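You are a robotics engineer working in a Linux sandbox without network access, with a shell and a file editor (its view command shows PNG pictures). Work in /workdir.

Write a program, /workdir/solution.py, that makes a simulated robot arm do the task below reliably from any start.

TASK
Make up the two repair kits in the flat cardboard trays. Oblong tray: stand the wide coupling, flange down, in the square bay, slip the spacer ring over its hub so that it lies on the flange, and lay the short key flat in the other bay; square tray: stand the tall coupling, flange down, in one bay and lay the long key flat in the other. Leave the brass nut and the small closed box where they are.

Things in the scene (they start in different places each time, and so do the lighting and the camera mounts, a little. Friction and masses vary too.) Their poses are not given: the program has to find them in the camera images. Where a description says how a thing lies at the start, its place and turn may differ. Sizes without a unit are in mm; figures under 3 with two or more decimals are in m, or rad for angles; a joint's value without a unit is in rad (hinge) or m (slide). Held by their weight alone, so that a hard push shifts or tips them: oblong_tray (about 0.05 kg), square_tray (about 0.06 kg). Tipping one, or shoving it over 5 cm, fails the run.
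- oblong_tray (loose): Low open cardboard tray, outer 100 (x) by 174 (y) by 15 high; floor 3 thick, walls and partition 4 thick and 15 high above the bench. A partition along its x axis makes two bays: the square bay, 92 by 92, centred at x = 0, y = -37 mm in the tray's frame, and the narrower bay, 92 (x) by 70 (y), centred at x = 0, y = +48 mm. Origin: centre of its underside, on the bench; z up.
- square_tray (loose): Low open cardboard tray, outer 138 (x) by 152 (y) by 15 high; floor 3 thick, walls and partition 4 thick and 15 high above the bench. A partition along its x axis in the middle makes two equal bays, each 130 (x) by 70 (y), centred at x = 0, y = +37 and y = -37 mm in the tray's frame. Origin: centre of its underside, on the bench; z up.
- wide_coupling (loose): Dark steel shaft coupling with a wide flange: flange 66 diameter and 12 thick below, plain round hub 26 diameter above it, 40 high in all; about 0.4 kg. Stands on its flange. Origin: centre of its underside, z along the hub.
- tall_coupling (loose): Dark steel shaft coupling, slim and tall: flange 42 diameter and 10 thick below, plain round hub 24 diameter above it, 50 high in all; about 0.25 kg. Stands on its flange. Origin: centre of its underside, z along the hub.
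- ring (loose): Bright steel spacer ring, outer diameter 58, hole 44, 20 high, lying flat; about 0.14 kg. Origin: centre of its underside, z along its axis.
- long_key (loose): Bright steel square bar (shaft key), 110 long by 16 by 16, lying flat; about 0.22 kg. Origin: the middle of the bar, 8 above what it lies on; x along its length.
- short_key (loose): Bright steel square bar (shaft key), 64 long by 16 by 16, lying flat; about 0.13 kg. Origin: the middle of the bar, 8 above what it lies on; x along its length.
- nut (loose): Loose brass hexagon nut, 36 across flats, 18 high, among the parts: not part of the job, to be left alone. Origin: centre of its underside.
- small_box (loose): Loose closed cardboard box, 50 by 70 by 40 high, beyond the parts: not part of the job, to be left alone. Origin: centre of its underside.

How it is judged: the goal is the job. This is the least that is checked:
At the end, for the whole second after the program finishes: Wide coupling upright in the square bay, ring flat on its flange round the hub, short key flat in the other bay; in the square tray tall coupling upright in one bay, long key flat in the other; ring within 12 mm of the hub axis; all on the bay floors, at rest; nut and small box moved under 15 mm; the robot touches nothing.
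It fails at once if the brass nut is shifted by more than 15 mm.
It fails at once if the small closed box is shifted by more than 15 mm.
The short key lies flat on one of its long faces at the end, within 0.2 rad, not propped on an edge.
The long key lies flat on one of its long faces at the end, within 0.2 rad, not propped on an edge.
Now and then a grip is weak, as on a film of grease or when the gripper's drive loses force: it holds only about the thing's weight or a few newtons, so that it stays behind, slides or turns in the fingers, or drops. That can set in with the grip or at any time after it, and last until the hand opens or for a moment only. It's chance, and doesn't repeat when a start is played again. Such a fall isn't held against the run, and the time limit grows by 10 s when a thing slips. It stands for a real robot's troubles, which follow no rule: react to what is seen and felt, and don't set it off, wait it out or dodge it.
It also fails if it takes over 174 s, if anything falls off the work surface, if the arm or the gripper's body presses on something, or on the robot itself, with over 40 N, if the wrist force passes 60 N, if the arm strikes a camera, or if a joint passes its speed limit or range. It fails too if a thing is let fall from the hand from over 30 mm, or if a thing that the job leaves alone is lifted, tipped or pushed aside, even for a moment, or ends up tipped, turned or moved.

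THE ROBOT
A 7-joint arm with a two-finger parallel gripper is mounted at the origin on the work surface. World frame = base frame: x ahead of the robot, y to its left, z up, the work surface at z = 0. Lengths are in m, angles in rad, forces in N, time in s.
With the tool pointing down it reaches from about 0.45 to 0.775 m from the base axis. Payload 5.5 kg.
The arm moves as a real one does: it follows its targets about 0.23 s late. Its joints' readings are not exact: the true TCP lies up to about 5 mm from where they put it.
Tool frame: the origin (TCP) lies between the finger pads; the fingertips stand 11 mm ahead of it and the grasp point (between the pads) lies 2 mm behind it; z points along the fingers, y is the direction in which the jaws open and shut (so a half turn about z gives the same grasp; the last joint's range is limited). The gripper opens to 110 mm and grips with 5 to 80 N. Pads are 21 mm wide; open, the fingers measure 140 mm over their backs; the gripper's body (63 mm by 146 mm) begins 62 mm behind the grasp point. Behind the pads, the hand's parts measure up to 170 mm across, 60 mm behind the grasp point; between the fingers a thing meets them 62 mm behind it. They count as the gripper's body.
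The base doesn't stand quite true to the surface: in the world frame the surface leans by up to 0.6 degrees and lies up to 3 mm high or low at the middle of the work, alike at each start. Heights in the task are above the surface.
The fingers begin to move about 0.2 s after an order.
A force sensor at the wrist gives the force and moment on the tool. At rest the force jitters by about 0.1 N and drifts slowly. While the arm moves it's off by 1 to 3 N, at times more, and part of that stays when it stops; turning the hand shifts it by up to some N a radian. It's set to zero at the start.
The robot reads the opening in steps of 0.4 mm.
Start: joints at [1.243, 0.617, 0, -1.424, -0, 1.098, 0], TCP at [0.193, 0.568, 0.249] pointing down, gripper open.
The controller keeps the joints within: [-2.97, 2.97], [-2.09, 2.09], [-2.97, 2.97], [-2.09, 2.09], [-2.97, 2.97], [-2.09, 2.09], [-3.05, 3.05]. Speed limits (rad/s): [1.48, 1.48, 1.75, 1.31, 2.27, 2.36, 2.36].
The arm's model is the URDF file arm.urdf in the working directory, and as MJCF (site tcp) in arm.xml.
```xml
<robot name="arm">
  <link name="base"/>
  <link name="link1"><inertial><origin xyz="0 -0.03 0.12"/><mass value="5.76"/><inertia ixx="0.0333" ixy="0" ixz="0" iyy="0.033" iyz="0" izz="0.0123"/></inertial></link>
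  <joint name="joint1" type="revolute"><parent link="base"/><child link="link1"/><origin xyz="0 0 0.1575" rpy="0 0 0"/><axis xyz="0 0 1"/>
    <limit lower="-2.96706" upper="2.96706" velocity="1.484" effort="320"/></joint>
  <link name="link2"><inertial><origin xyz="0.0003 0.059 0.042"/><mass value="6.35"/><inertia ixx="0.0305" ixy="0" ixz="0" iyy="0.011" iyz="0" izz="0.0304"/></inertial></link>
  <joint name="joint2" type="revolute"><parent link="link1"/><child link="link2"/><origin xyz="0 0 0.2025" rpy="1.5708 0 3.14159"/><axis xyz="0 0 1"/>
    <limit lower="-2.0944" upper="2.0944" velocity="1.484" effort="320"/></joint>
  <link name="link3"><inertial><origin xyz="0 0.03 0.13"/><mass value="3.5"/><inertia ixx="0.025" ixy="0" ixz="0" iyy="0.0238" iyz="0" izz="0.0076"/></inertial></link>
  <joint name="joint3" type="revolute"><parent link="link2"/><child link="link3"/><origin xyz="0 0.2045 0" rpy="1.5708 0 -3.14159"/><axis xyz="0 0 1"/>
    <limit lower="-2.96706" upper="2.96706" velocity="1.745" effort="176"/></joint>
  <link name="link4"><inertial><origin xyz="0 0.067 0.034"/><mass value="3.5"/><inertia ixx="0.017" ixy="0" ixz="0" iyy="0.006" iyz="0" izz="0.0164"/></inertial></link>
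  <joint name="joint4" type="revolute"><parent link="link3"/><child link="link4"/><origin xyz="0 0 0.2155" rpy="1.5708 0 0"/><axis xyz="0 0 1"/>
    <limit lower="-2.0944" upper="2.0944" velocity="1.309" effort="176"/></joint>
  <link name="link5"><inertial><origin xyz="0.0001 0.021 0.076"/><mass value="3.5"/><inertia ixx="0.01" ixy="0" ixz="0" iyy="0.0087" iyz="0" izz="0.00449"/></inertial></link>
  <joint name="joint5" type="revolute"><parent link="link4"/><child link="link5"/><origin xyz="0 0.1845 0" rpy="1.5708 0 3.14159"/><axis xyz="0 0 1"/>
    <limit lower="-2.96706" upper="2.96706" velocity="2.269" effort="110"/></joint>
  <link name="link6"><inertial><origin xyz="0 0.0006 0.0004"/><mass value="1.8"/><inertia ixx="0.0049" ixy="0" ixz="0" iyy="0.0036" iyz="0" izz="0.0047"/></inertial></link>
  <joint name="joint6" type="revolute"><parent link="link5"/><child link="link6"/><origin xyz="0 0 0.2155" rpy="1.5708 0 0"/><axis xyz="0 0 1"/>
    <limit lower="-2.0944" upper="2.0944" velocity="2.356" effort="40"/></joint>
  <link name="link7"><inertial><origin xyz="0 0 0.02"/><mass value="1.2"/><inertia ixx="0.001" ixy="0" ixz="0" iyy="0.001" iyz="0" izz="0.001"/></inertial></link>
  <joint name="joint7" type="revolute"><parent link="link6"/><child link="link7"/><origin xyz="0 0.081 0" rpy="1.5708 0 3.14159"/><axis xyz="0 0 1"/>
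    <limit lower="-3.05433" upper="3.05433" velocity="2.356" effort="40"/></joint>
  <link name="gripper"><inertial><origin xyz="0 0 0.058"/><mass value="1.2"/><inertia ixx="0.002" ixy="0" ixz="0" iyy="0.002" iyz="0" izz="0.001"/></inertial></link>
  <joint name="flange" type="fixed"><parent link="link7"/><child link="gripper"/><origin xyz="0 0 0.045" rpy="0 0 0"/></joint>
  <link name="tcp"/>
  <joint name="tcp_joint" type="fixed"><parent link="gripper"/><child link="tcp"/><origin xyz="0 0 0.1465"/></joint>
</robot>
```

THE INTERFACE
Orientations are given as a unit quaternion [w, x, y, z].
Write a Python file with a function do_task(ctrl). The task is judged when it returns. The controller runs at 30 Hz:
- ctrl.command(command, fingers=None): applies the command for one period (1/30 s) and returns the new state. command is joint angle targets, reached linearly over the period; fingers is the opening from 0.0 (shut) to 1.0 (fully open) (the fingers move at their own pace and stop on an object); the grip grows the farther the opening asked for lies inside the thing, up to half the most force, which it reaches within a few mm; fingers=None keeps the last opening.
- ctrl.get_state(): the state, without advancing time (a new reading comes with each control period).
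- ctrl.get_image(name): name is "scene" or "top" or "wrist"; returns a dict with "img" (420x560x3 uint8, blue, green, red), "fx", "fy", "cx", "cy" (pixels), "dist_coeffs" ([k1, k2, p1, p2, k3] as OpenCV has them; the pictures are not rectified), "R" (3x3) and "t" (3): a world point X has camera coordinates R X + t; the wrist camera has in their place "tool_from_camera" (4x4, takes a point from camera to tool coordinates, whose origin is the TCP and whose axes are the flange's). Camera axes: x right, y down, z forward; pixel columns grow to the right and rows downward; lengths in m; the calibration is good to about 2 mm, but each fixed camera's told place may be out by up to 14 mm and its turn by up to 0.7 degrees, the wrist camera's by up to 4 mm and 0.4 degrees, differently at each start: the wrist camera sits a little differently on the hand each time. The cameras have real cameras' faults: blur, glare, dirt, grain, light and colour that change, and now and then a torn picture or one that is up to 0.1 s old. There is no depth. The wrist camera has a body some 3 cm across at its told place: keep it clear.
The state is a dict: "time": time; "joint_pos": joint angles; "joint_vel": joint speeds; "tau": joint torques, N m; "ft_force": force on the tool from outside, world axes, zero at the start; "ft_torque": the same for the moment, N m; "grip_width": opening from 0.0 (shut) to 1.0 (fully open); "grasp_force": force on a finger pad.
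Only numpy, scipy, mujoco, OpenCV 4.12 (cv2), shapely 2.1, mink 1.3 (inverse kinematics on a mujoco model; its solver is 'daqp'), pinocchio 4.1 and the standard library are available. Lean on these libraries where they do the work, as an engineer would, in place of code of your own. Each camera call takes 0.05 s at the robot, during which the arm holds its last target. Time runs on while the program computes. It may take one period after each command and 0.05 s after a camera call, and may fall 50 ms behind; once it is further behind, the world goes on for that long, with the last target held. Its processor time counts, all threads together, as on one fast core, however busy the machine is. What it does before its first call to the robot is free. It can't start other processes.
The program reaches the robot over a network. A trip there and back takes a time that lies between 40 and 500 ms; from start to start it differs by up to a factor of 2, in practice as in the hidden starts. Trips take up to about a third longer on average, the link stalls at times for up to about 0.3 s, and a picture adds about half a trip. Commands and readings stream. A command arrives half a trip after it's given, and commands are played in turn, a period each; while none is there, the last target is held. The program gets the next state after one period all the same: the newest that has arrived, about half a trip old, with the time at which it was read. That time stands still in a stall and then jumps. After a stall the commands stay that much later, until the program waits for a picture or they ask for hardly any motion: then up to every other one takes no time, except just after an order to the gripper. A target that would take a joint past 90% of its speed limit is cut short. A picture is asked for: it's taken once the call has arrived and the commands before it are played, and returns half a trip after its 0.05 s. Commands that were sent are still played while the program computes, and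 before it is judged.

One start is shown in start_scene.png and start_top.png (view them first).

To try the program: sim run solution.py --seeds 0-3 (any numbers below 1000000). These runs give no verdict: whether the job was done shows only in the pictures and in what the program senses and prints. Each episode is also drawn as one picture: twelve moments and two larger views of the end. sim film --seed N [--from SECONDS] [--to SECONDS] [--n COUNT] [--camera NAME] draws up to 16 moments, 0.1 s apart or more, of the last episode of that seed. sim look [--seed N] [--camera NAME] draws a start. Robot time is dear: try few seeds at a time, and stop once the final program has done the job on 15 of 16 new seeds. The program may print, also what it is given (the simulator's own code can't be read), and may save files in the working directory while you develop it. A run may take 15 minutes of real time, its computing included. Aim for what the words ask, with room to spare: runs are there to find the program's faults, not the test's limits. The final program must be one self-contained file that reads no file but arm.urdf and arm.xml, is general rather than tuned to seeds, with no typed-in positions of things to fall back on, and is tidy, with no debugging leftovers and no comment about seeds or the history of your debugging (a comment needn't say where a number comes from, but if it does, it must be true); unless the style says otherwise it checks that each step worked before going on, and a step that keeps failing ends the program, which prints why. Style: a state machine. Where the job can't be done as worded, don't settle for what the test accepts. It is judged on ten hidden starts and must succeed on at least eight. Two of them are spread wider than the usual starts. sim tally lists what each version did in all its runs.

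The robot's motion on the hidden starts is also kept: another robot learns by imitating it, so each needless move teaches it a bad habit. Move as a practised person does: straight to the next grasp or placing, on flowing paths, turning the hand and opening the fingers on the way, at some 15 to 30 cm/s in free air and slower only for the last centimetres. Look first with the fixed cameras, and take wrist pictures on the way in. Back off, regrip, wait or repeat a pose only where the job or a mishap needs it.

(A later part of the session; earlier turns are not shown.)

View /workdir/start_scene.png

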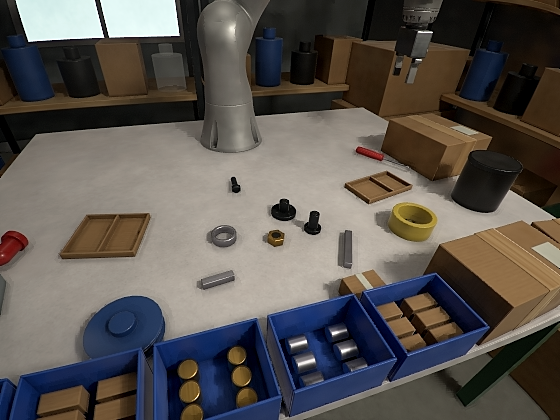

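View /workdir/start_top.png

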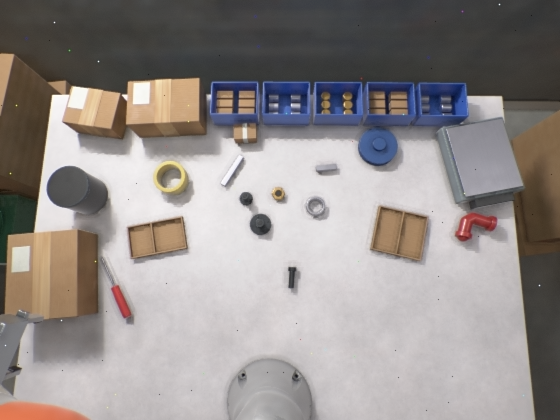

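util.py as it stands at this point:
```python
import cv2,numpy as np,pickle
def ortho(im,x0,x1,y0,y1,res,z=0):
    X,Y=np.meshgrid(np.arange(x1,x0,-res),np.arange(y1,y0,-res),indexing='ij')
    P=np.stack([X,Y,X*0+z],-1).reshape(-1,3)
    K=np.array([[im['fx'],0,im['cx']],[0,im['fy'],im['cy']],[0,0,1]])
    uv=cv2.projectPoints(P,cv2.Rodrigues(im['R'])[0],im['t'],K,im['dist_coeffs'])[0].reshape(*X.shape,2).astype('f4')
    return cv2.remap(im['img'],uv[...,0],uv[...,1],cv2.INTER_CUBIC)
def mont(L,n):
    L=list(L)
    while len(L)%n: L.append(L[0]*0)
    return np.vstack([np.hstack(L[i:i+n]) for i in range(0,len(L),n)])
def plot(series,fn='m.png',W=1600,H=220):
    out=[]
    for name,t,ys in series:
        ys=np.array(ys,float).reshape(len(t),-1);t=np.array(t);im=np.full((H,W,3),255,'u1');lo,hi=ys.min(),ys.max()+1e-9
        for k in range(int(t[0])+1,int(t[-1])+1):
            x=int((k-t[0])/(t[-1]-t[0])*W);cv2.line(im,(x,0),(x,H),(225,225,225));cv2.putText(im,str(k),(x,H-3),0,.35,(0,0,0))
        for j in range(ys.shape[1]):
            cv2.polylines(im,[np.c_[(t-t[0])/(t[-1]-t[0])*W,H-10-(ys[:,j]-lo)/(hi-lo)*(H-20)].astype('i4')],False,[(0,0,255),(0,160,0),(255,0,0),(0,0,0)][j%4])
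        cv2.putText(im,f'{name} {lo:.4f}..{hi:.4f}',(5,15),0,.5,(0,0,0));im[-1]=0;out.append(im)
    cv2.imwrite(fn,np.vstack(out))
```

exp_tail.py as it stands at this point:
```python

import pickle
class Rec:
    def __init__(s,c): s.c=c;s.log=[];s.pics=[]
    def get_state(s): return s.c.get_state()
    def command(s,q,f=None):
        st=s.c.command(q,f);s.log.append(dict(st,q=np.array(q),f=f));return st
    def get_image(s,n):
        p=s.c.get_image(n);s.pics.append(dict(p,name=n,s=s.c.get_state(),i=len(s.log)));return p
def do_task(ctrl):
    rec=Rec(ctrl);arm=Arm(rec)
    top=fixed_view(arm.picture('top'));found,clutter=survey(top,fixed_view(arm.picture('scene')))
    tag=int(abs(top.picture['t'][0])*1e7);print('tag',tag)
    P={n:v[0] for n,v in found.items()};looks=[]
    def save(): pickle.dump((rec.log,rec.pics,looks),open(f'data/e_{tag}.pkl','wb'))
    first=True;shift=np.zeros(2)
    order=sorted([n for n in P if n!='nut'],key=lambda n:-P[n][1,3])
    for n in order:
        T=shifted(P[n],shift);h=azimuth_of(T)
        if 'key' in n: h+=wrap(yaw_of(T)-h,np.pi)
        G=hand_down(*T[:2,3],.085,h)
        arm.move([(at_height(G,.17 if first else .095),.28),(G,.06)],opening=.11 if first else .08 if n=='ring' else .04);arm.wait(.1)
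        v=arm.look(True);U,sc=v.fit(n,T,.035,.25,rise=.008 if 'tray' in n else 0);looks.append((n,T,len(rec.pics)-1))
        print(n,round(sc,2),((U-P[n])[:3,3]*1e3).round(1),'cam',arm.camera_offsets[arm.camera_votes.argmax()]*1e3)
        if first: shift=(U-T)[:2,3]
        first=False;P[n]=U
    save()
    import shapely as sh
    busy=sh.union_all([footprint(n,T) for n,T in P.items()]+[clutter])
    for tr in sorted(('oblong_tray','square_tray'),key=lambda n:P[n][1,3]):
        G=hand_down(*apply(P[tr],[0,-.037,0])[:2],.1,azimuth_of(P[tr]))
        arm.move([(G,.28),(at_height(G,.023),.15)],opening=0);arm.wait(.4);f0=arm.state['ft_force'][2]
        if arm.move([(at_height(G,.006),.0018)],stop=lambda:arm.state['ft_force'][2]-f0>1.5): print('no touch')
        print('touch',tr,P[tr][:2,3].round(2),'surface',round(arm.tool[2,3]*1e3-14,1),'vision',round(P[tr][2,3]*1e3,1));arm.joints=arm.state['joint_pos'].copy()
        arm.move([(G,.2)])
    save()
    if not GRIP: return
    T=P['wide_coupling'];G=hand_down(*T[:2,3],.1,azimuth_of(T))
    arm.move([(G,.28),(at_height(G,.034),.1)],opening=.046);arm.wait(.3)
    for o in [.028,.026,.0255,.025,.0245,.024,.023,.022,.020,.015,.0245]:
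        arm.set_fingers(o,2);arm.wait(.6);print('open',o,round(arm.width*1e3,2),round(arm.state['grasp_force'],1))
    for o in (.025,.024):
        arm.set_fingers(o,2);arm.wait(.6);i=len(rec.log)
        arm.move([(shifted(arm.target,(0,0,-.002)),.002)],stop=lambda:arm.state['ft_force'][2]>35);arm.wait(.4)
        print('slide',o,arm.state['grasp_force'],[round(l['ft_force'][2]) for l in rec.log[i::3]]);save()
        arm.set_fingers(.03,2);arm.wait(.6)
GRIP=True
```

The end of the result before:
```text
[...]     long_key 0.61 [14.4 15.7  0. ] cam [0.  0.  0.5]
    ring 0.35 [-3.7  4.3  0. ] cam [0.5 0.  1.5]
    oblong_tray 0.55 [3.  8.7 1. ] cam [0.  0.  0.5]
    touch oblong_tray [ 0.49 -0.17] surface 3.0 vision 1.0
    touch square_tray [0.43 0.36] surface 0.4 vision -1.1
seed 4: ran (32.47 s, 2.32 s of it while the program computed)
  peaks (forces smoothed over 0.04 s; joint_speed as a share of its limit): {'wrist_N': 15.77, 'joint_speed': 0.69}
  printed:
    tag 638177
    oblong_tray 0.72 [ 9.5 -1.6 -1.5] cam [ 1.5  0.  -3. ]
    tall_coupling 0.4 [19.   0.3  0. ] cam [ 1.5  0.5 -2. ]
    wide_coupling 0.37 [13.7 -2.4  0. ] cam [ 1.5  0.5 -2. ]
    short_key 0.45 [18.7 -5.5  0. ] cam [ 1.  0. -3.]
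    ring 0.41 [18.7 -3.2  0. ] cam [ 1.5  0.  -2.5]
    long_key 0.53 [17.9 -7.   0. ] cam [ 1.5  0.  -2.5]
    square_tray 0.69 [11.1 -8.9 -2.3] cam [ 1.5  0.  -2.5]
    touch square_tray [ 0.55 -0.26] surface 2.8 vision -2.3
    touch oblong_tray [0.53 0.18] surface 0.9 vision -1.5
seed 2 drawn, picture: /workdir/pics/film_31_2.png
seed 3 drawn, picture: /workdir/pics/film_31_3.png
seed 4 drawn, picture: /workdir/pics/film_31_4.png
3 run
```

```bash
cd /workdir; cat > t3.py <<'E'
import sys,glob,importlib
exec(open('p1_vision.py').read()+open('p2_arm.py').read())
from util import *
def draw(v,name,T,im,S=1,o=(0,0),col=(0,255,0),others={}):
    e=SHAPES[name].edges(apply(np.linalg.inv(T),v.eye));P=apply(T,e[:,:3]);P=P[v.sees(P,{**others,name:T})]
    for p in v.project(P): cv2.circle(im,(int((p[0]-o[0]+.5)*S),int((p[1]-o[1]+.5)*S)),0 if S<3 else 1,col,-1)
class Play:
    def __init__(s,pics): s.pics=pics;s.i=0
    def get_state(s): return s.pics[s.i]['s']
    def get_image(s,n): return s.pics[s.i]
if __name__=='__main__':
  out=[]
  for tag in (106957,417286,284842,638177):
    log,pics,looks=pickle.load(open(f'data/e_{tag}.pkl','rb'));pl=Play(pics);arm=Arm(pl)
    for n,T,i in looks:
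        pl.i=i;v=arm.look(True);U,sc=v.fit(n,T,.035,.25)
        im=cv2.resize(v.picture['img'][110:320,180:390],None,fx=1.8,fy=1.8,interpolation=cv2.INTER_CUBIC);draw(v,n,U,im,1.8,(180,110))
        s=pics[i]['s'];vel=(arm.tool_at(s['joint_pos']+s['joint_vel']*.01)-arm.tool_at(s['joint_pos']))[:3,3]*1e5
        cv2.putText(im,'%.2f c%.2f v%s'%(sc,v.colour_score(n,U),vel.round()),(3,15),0,.5,(0,255,255));out.append(im)
  cv2.imwrite('m.png',mont(out,5))
E
python t3.py
```

View /workdir/m.png

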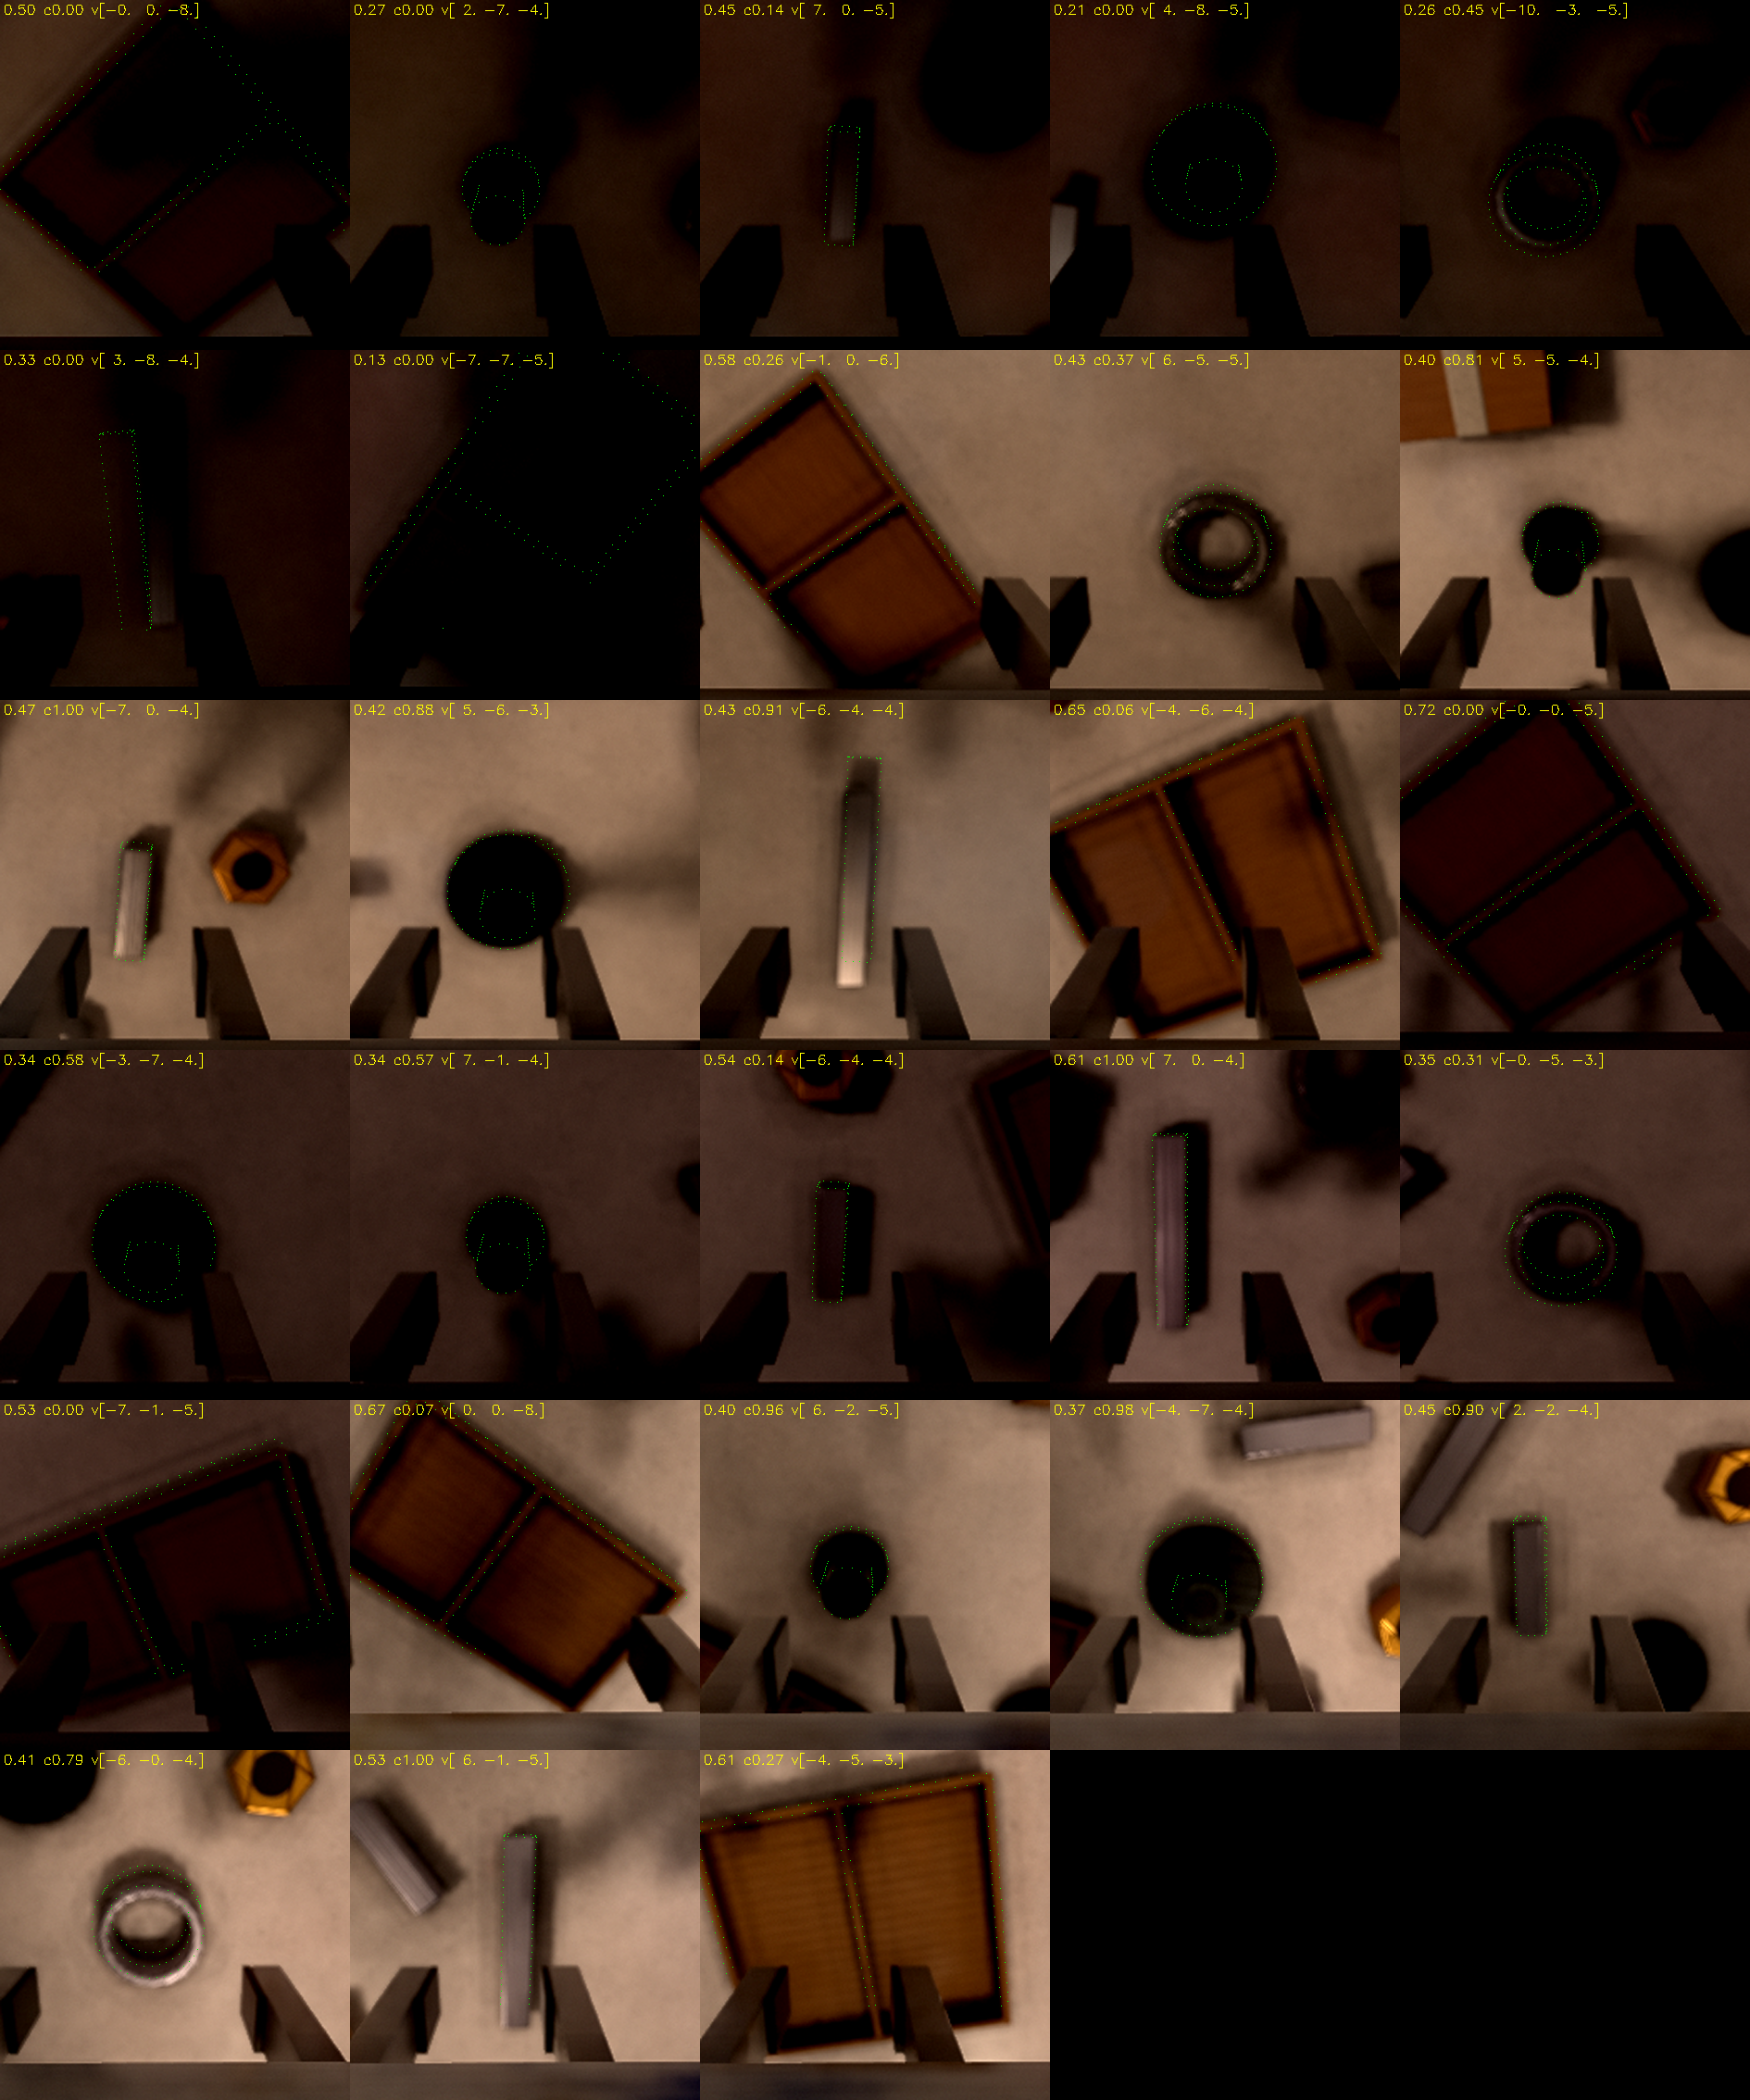

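```bash
cd /workdir; python - <<'E'
from util import *
out=[]
for tag in (106957,284842):
    log,pics,looks=pickle.load(open(f'data/e_{tag}.pkl','rb'))
    for n,T,i in looks[:7 if tag==106957 else 5]:
        im=pics[i]['img'];print(n,np.percentile(im[:300].reshape(-1,3),[10,50,90,99],axis=0).tolist())
        out.append(np.clip(np.log(cv2.GaussianBlur(im.astype('f4'),(0,0),.8)+1.5)*62-25,0,255).astype('u1')[:340])
cv2.imwrite('m.png',mont(out,3))
E
```

View /workdir/m.png

```text
square_tray [[0.0, 0.0, 0.0], [0.0, 0.0, 12.0], [22.0, 40.0, 65.0], [35.0, 57.0, 82.0]]
tall_coupling [[0.0, 0.0, 0.0], [0.0, 0.0, 19.0], [2.0, 19.0, 42.0], [12.0, 30.0, 50.0]]
short_key [[0.0, 0.0, 0.0], [0.0, 0.0, 19.0], [5.0, 17.0, 43.0], [9.0, 22.0, 48.0]]
wide_coupling [[0.0, 0.0, 0.0], [0.0, 0.0, 7.0], [9.0, 19.0, 47.0], [15.0, 30.0, 55.0]]
ring [[0.0, 0.0, 0.0], [0.0, 0.0, 19.0], [5.0, 19.0, 42.0], [10.0, 25.0, 47.0]]
long_key [[0.0, 0.0, 0.0], [0.0, 0.0, 5.0], [0.0, 5.0, 28.0], [2.0, 12.0, 33.0]]
oblong_tray [[0.0, 0.0, 0.0], [0.0, 4.0, 14.0], [20.0, 30.0, 58.0], [28.0, 42.0, 68.0]]
square_tray [[0.0, 0.0, 0.0], [12.0, 22.0, 47.0], [42.0, 53.0, 80.0], [50.0, 60.0, 90.0]]
wide_coupling [[0.0, 0.0, 0.0], [17.0, 25.0, 48.0], [24.0, 33.0, 57.0], [30.0, 38.0, 63.0]]
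tall_coupling [[0.0, 0.0, 0.0], [20.0, 28.0, 52.0], [28.0, 38.0, 63.0], [35.0, 45.0, 75.0]]
short_key [[0.0, 0.0, 2.0], [25.0, 35.0, 58.0], [43.0, 53.0, 80.0], [58.0, 70.0, 98.0]]
long_key [[0.0, 0.0, 0.0], [2.0, 14.0, 43.0], [58.0, 70.0, 98.0], [78.0, 90.0, 121.0]]
```

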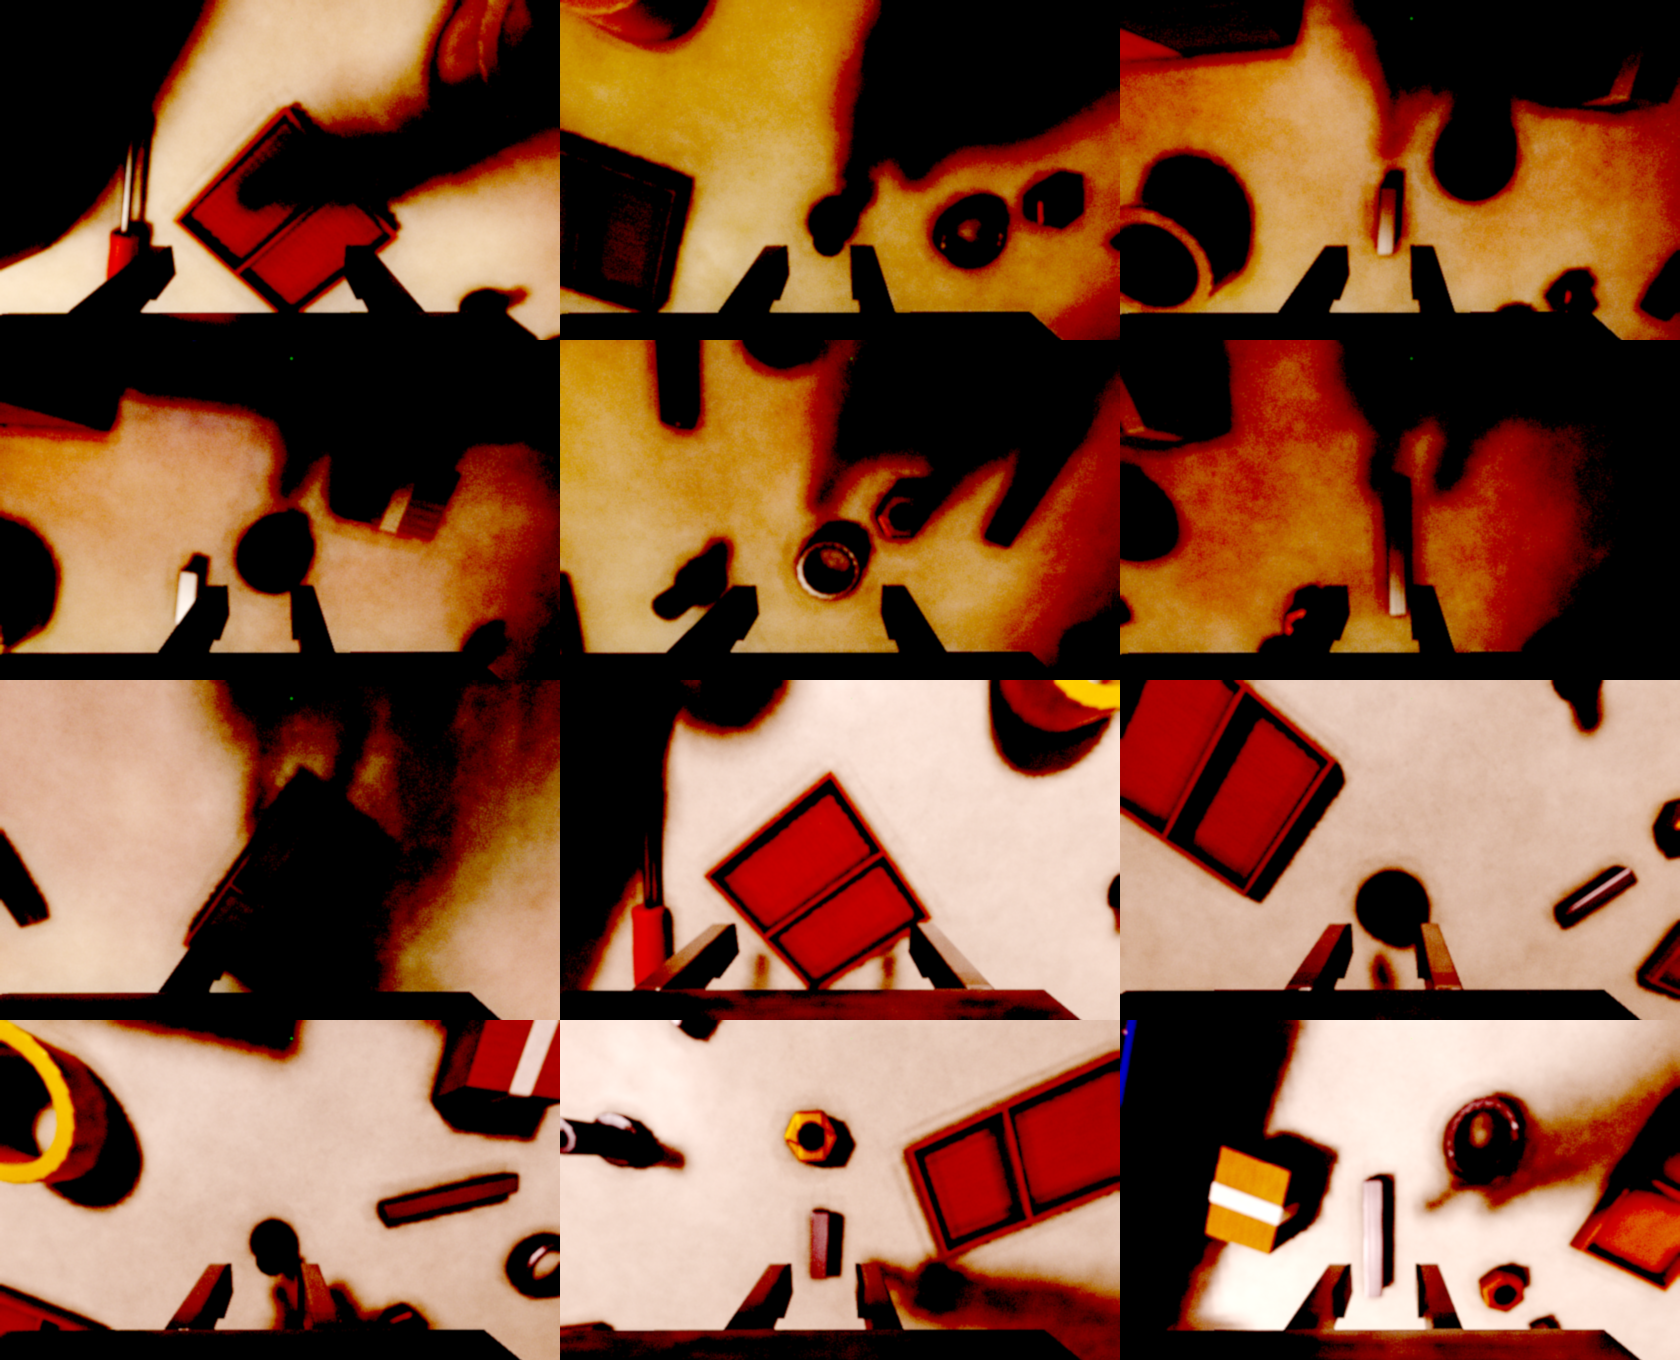

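```bash
cd /workdir; rm pics/look*; for s in $(seq 0 23); do sim look --seed $s --camera wrist; done > looks.txt; python - <<'E'
from util import *
import mujoco;print(mujoco.__version__)
F=[l.split()[1] for l in open('looks.txt')]
I=[cv2.imread(f) for f in F]
print([(s,int(np.percentile(i[...,2],85))) for s,i in enumerate(I)])
cv2.imwrite('m.png',mont([cv2.resize(i,None,fx=.5,fy=.5) for i in I],6))
E
```

View /workdir/m.png

```text
3.10.0
[(0, 216), (1, 52), (2, 148), (3, 78), (4, 154), (5, 38), (6, 161), (7, 90), (8, 138), (9, 138), (10, 196), (11, 188), (12, 30), (13, 146), (14, 120), (15, 194), (16, 141), (17, 63), (18, 33), (19, 40), (20, 38), (21, 50), (22, 38), (23, 255)]
```

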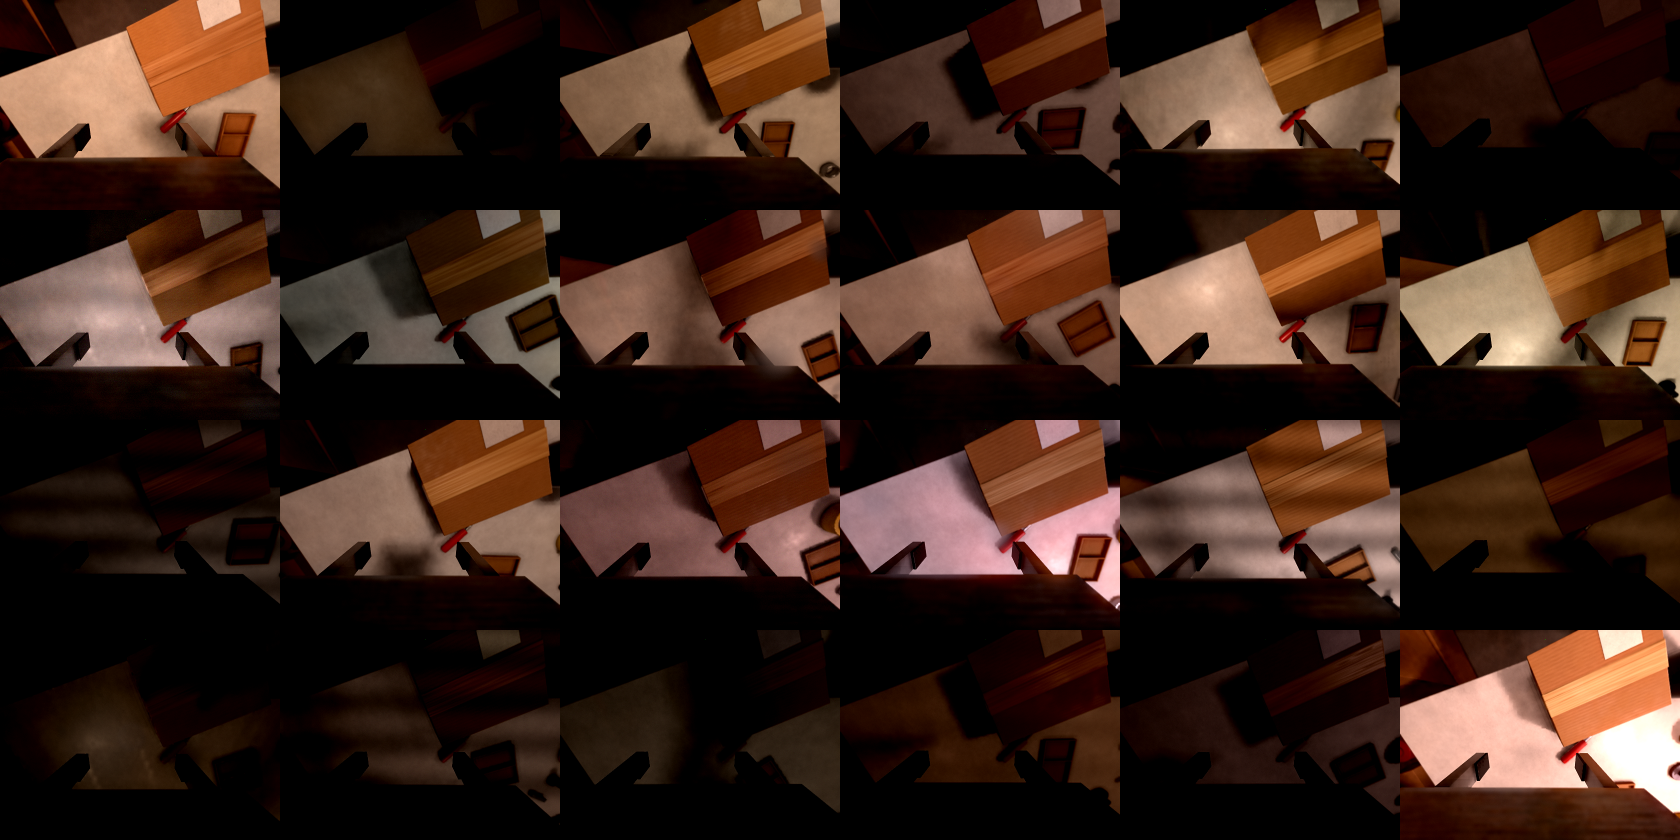

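```bash
cd /workdir; python - <<'E'
s=open('exp_tail.py').read()
s=s[:s.index("    import shapely as sh")]
s=s.replace("sorted([n for n in P if n!='nut'],key=lambda n:-P[n][1,3])","['wide_coupling','oblong_tray','ring','short_key','tall_coupling','square_tray','long_key']")
s=s.replace("G=hand_down(*T[:2,3],.085,h)","G=hand_down(*T[:2,3],.14 if first else .09,h)").replace(".17 if first else .095",".17 if first else .105")
s=s.replace("        print(n,","        arm.picture('scene')\n        if first:arm.picture('top')\n        if 0:print(n,")
open('exp_tail.py','w').write(s)
E
cat p1_vision.py p2_arm.py exp_tail.py > exp.py; for s in 0 12 18 20; do sim run exp.py --seeds $s | head -4; done
python - <<'E'
from util import *
out=[];o2=[]
for tag in (283994,215384,538761):
    log,pics,looks=pickle.load(open(f'data/e_{tag}.pkl','rb'))
    for n,T,i in looks:
        im=pics[i]['img']
        out.append(cv2.resize(np.clip(np.log(cv2.GaussianBlur(im.astype('f4'),(0,0),.8)+1.5)*70-25,0,255).astype('u1')[:340],None,fx=.75,fy=.75))
    out.append(out[-1]*0)
    o2+=[pics[looks[k][2]+1]['img'] for k in (0,1,3)]
cv2.imwrite('m.png',mont(out,4));cv2.imwrite('m2.png',mont(o2,3))
E
```

View /workdir/m.png

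View /workdir/m2.png

```text
seed 0: ran (21.32 s, 2.27 s of it while the program computed)
  peaks (forces smoothed over 0.04 s; joint_speed as a share of its limit): {'wrist_N': 2.03, 'joint_speed': 0.69}
  printed:
    tag 298571
seed 12: ran (24.02 s, 2.31 s of it while the program computed)
  peaks (forces smoothed over 0.04 s; joint_speed as a share of its limit): {'wrist_N': 2.01, 'joint_speed': 0.69}
  printed:
    tag 283994
seed 18: ran (20.65 s, 2.51 s of it while the program computed)
  peaks (forces smoothed over 0.04 s; joint_speed as a share of its limit): {'wrist_N': 2.47, 'joint_speed': 0.5}
  printed:
    tag 215384
seed 20: ran (22.69 s, 2.35 s of it while the program computed)
  peaks (forces smoothed over 0.04 s; joint_speed as a share of its limit): {'wrist_N': 2.03, 'joint_speed': 0.68}
  printed:
    tag 538761
```

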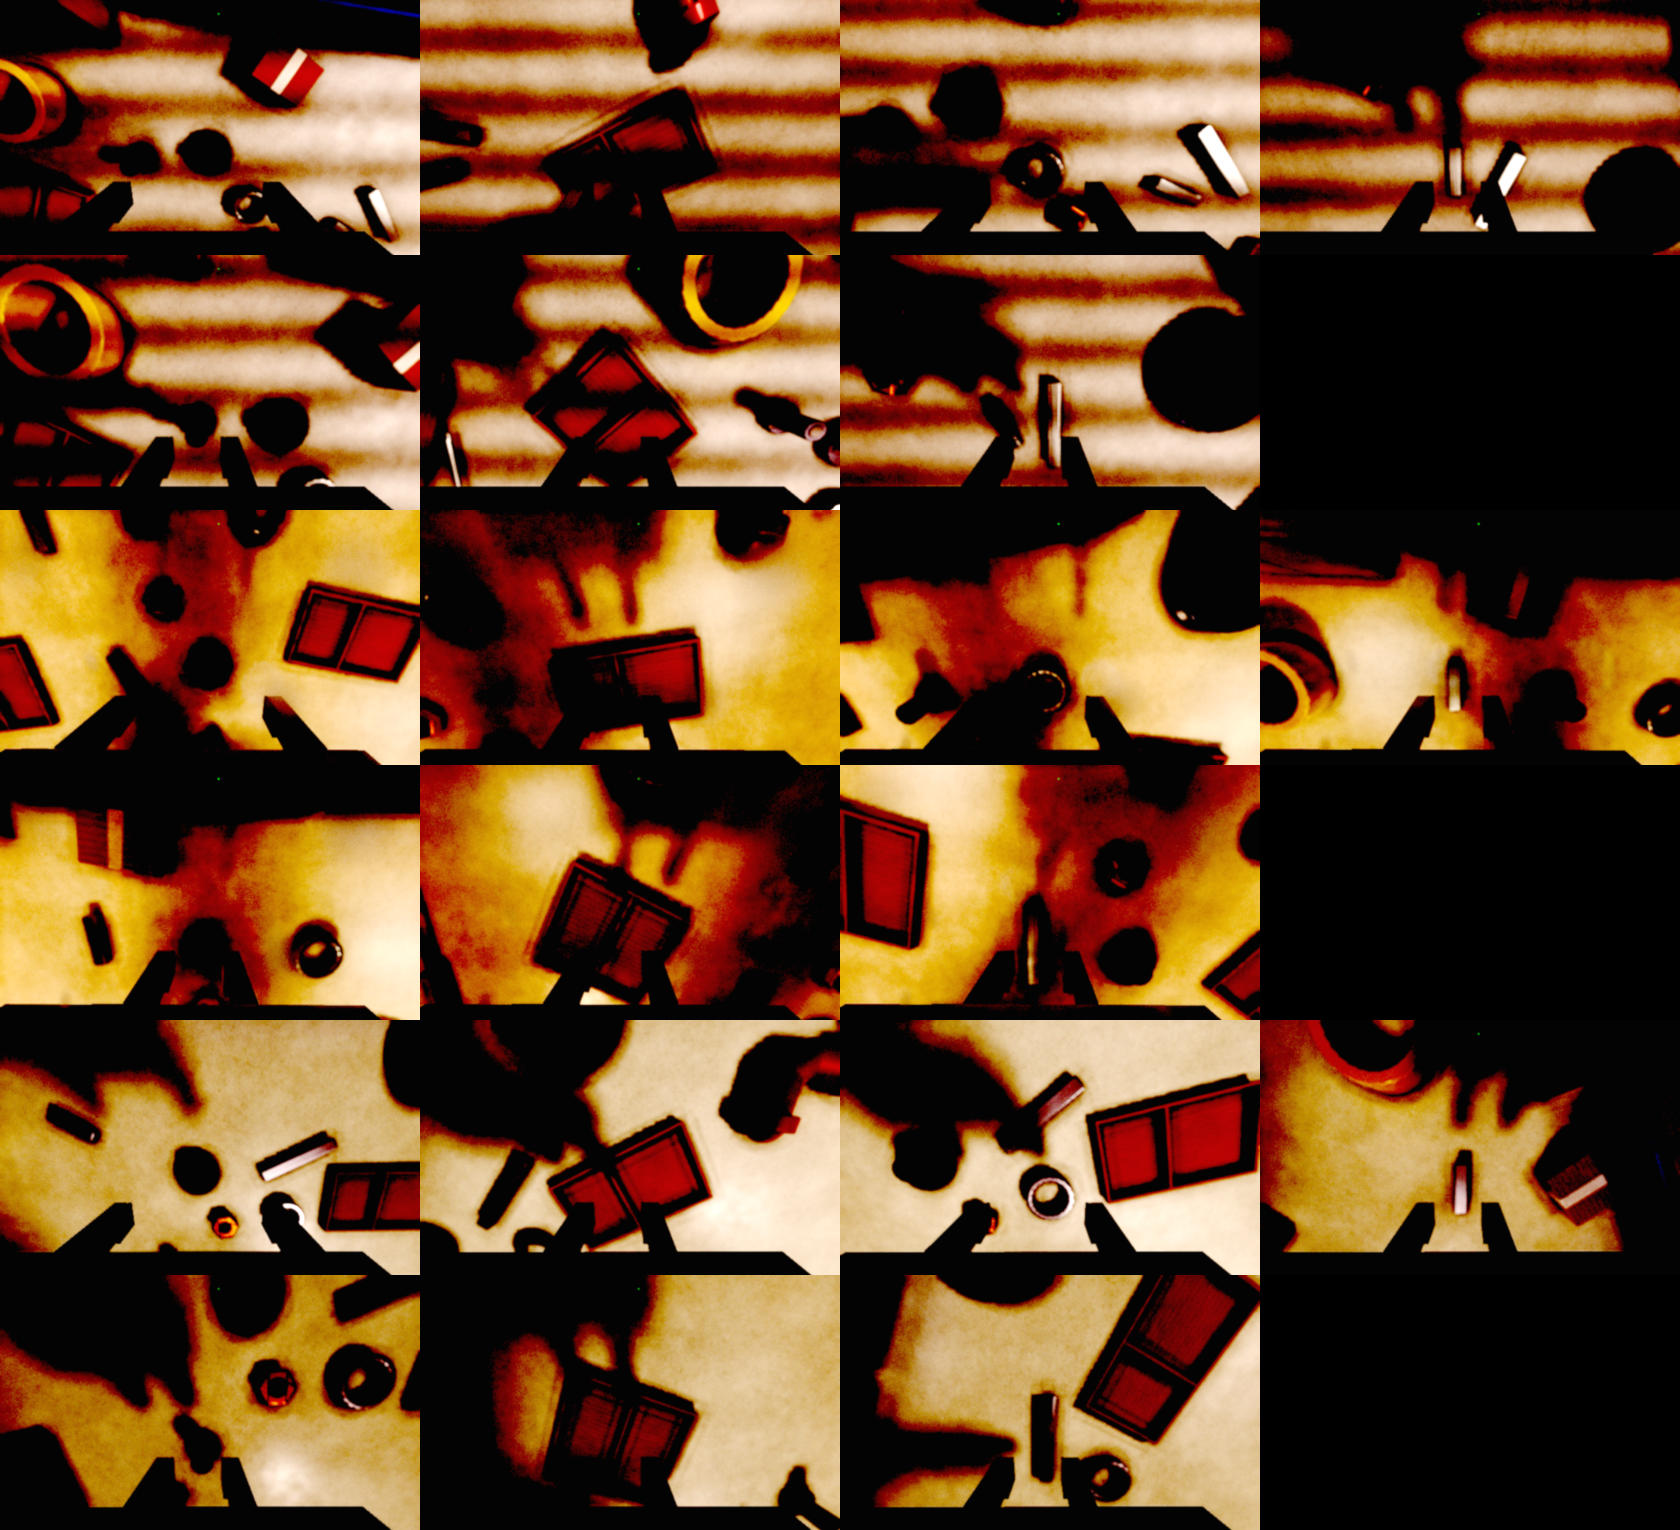

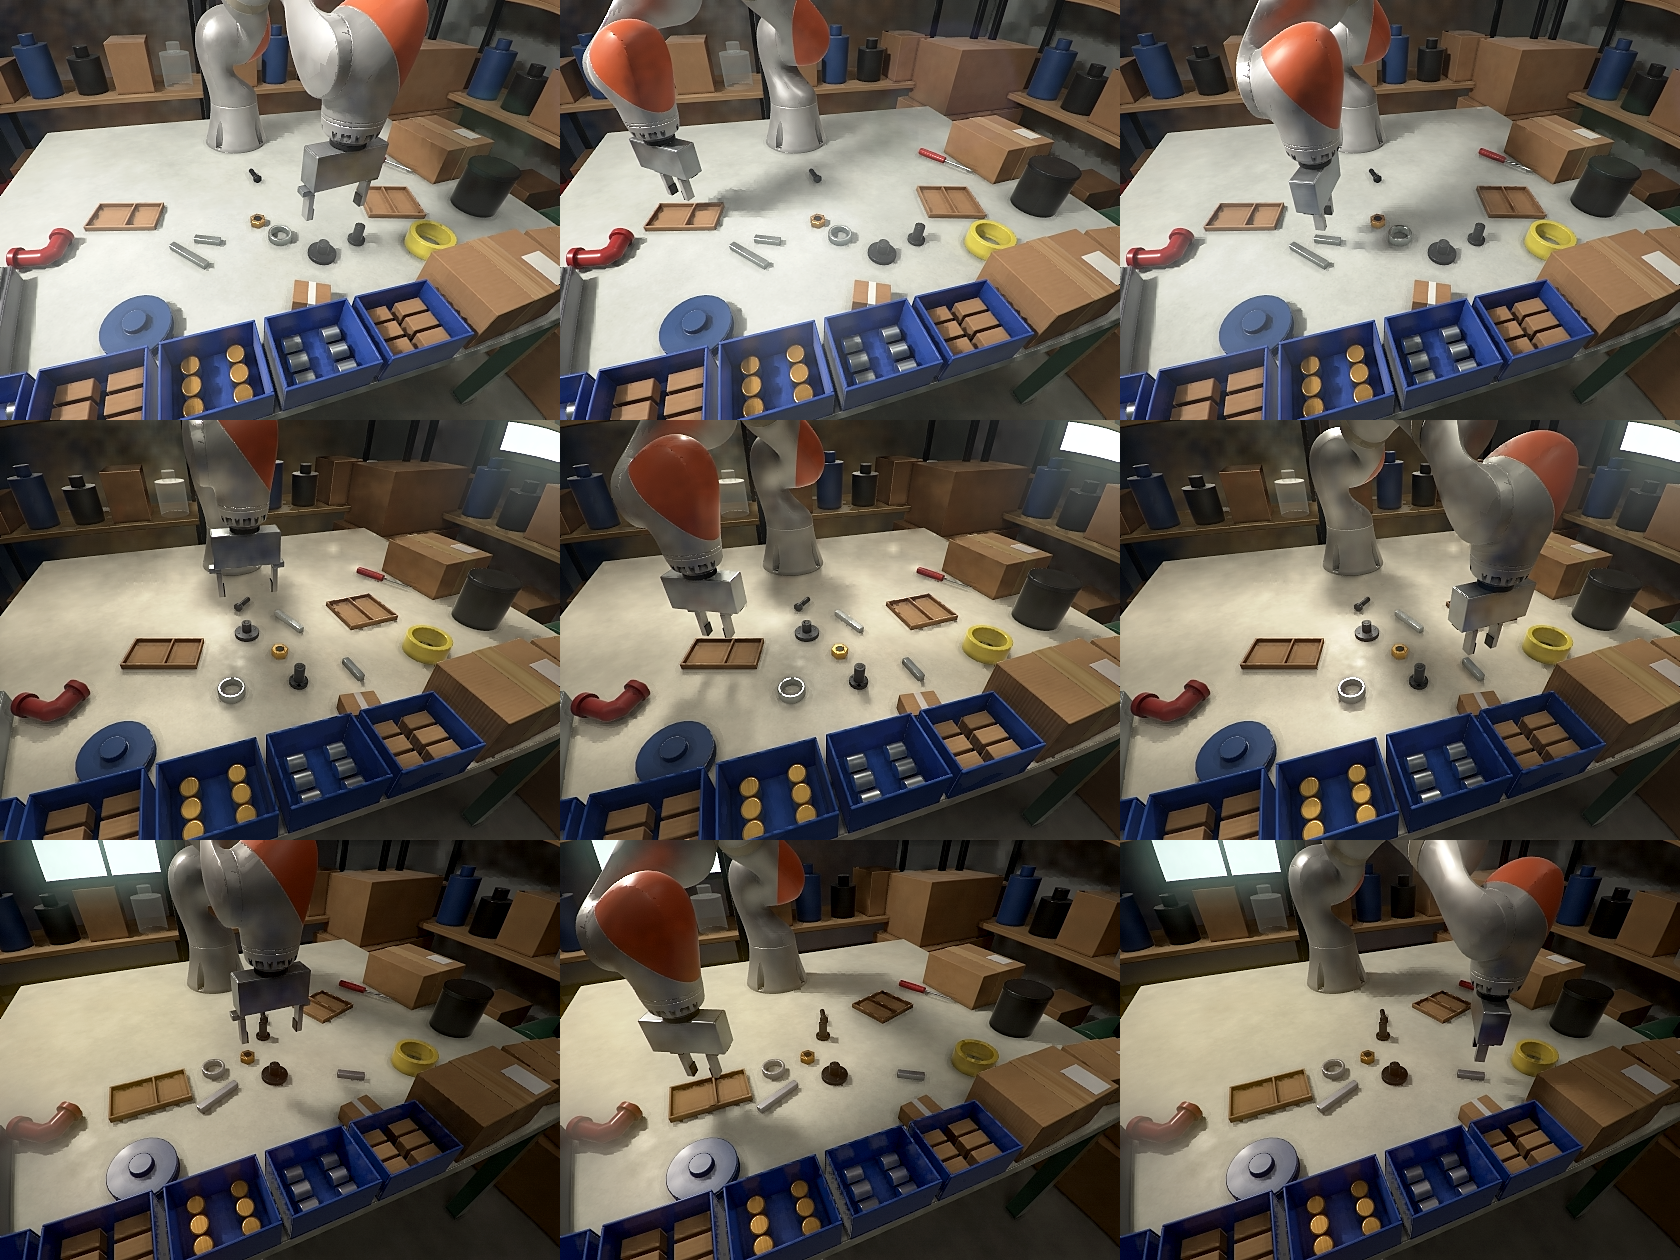

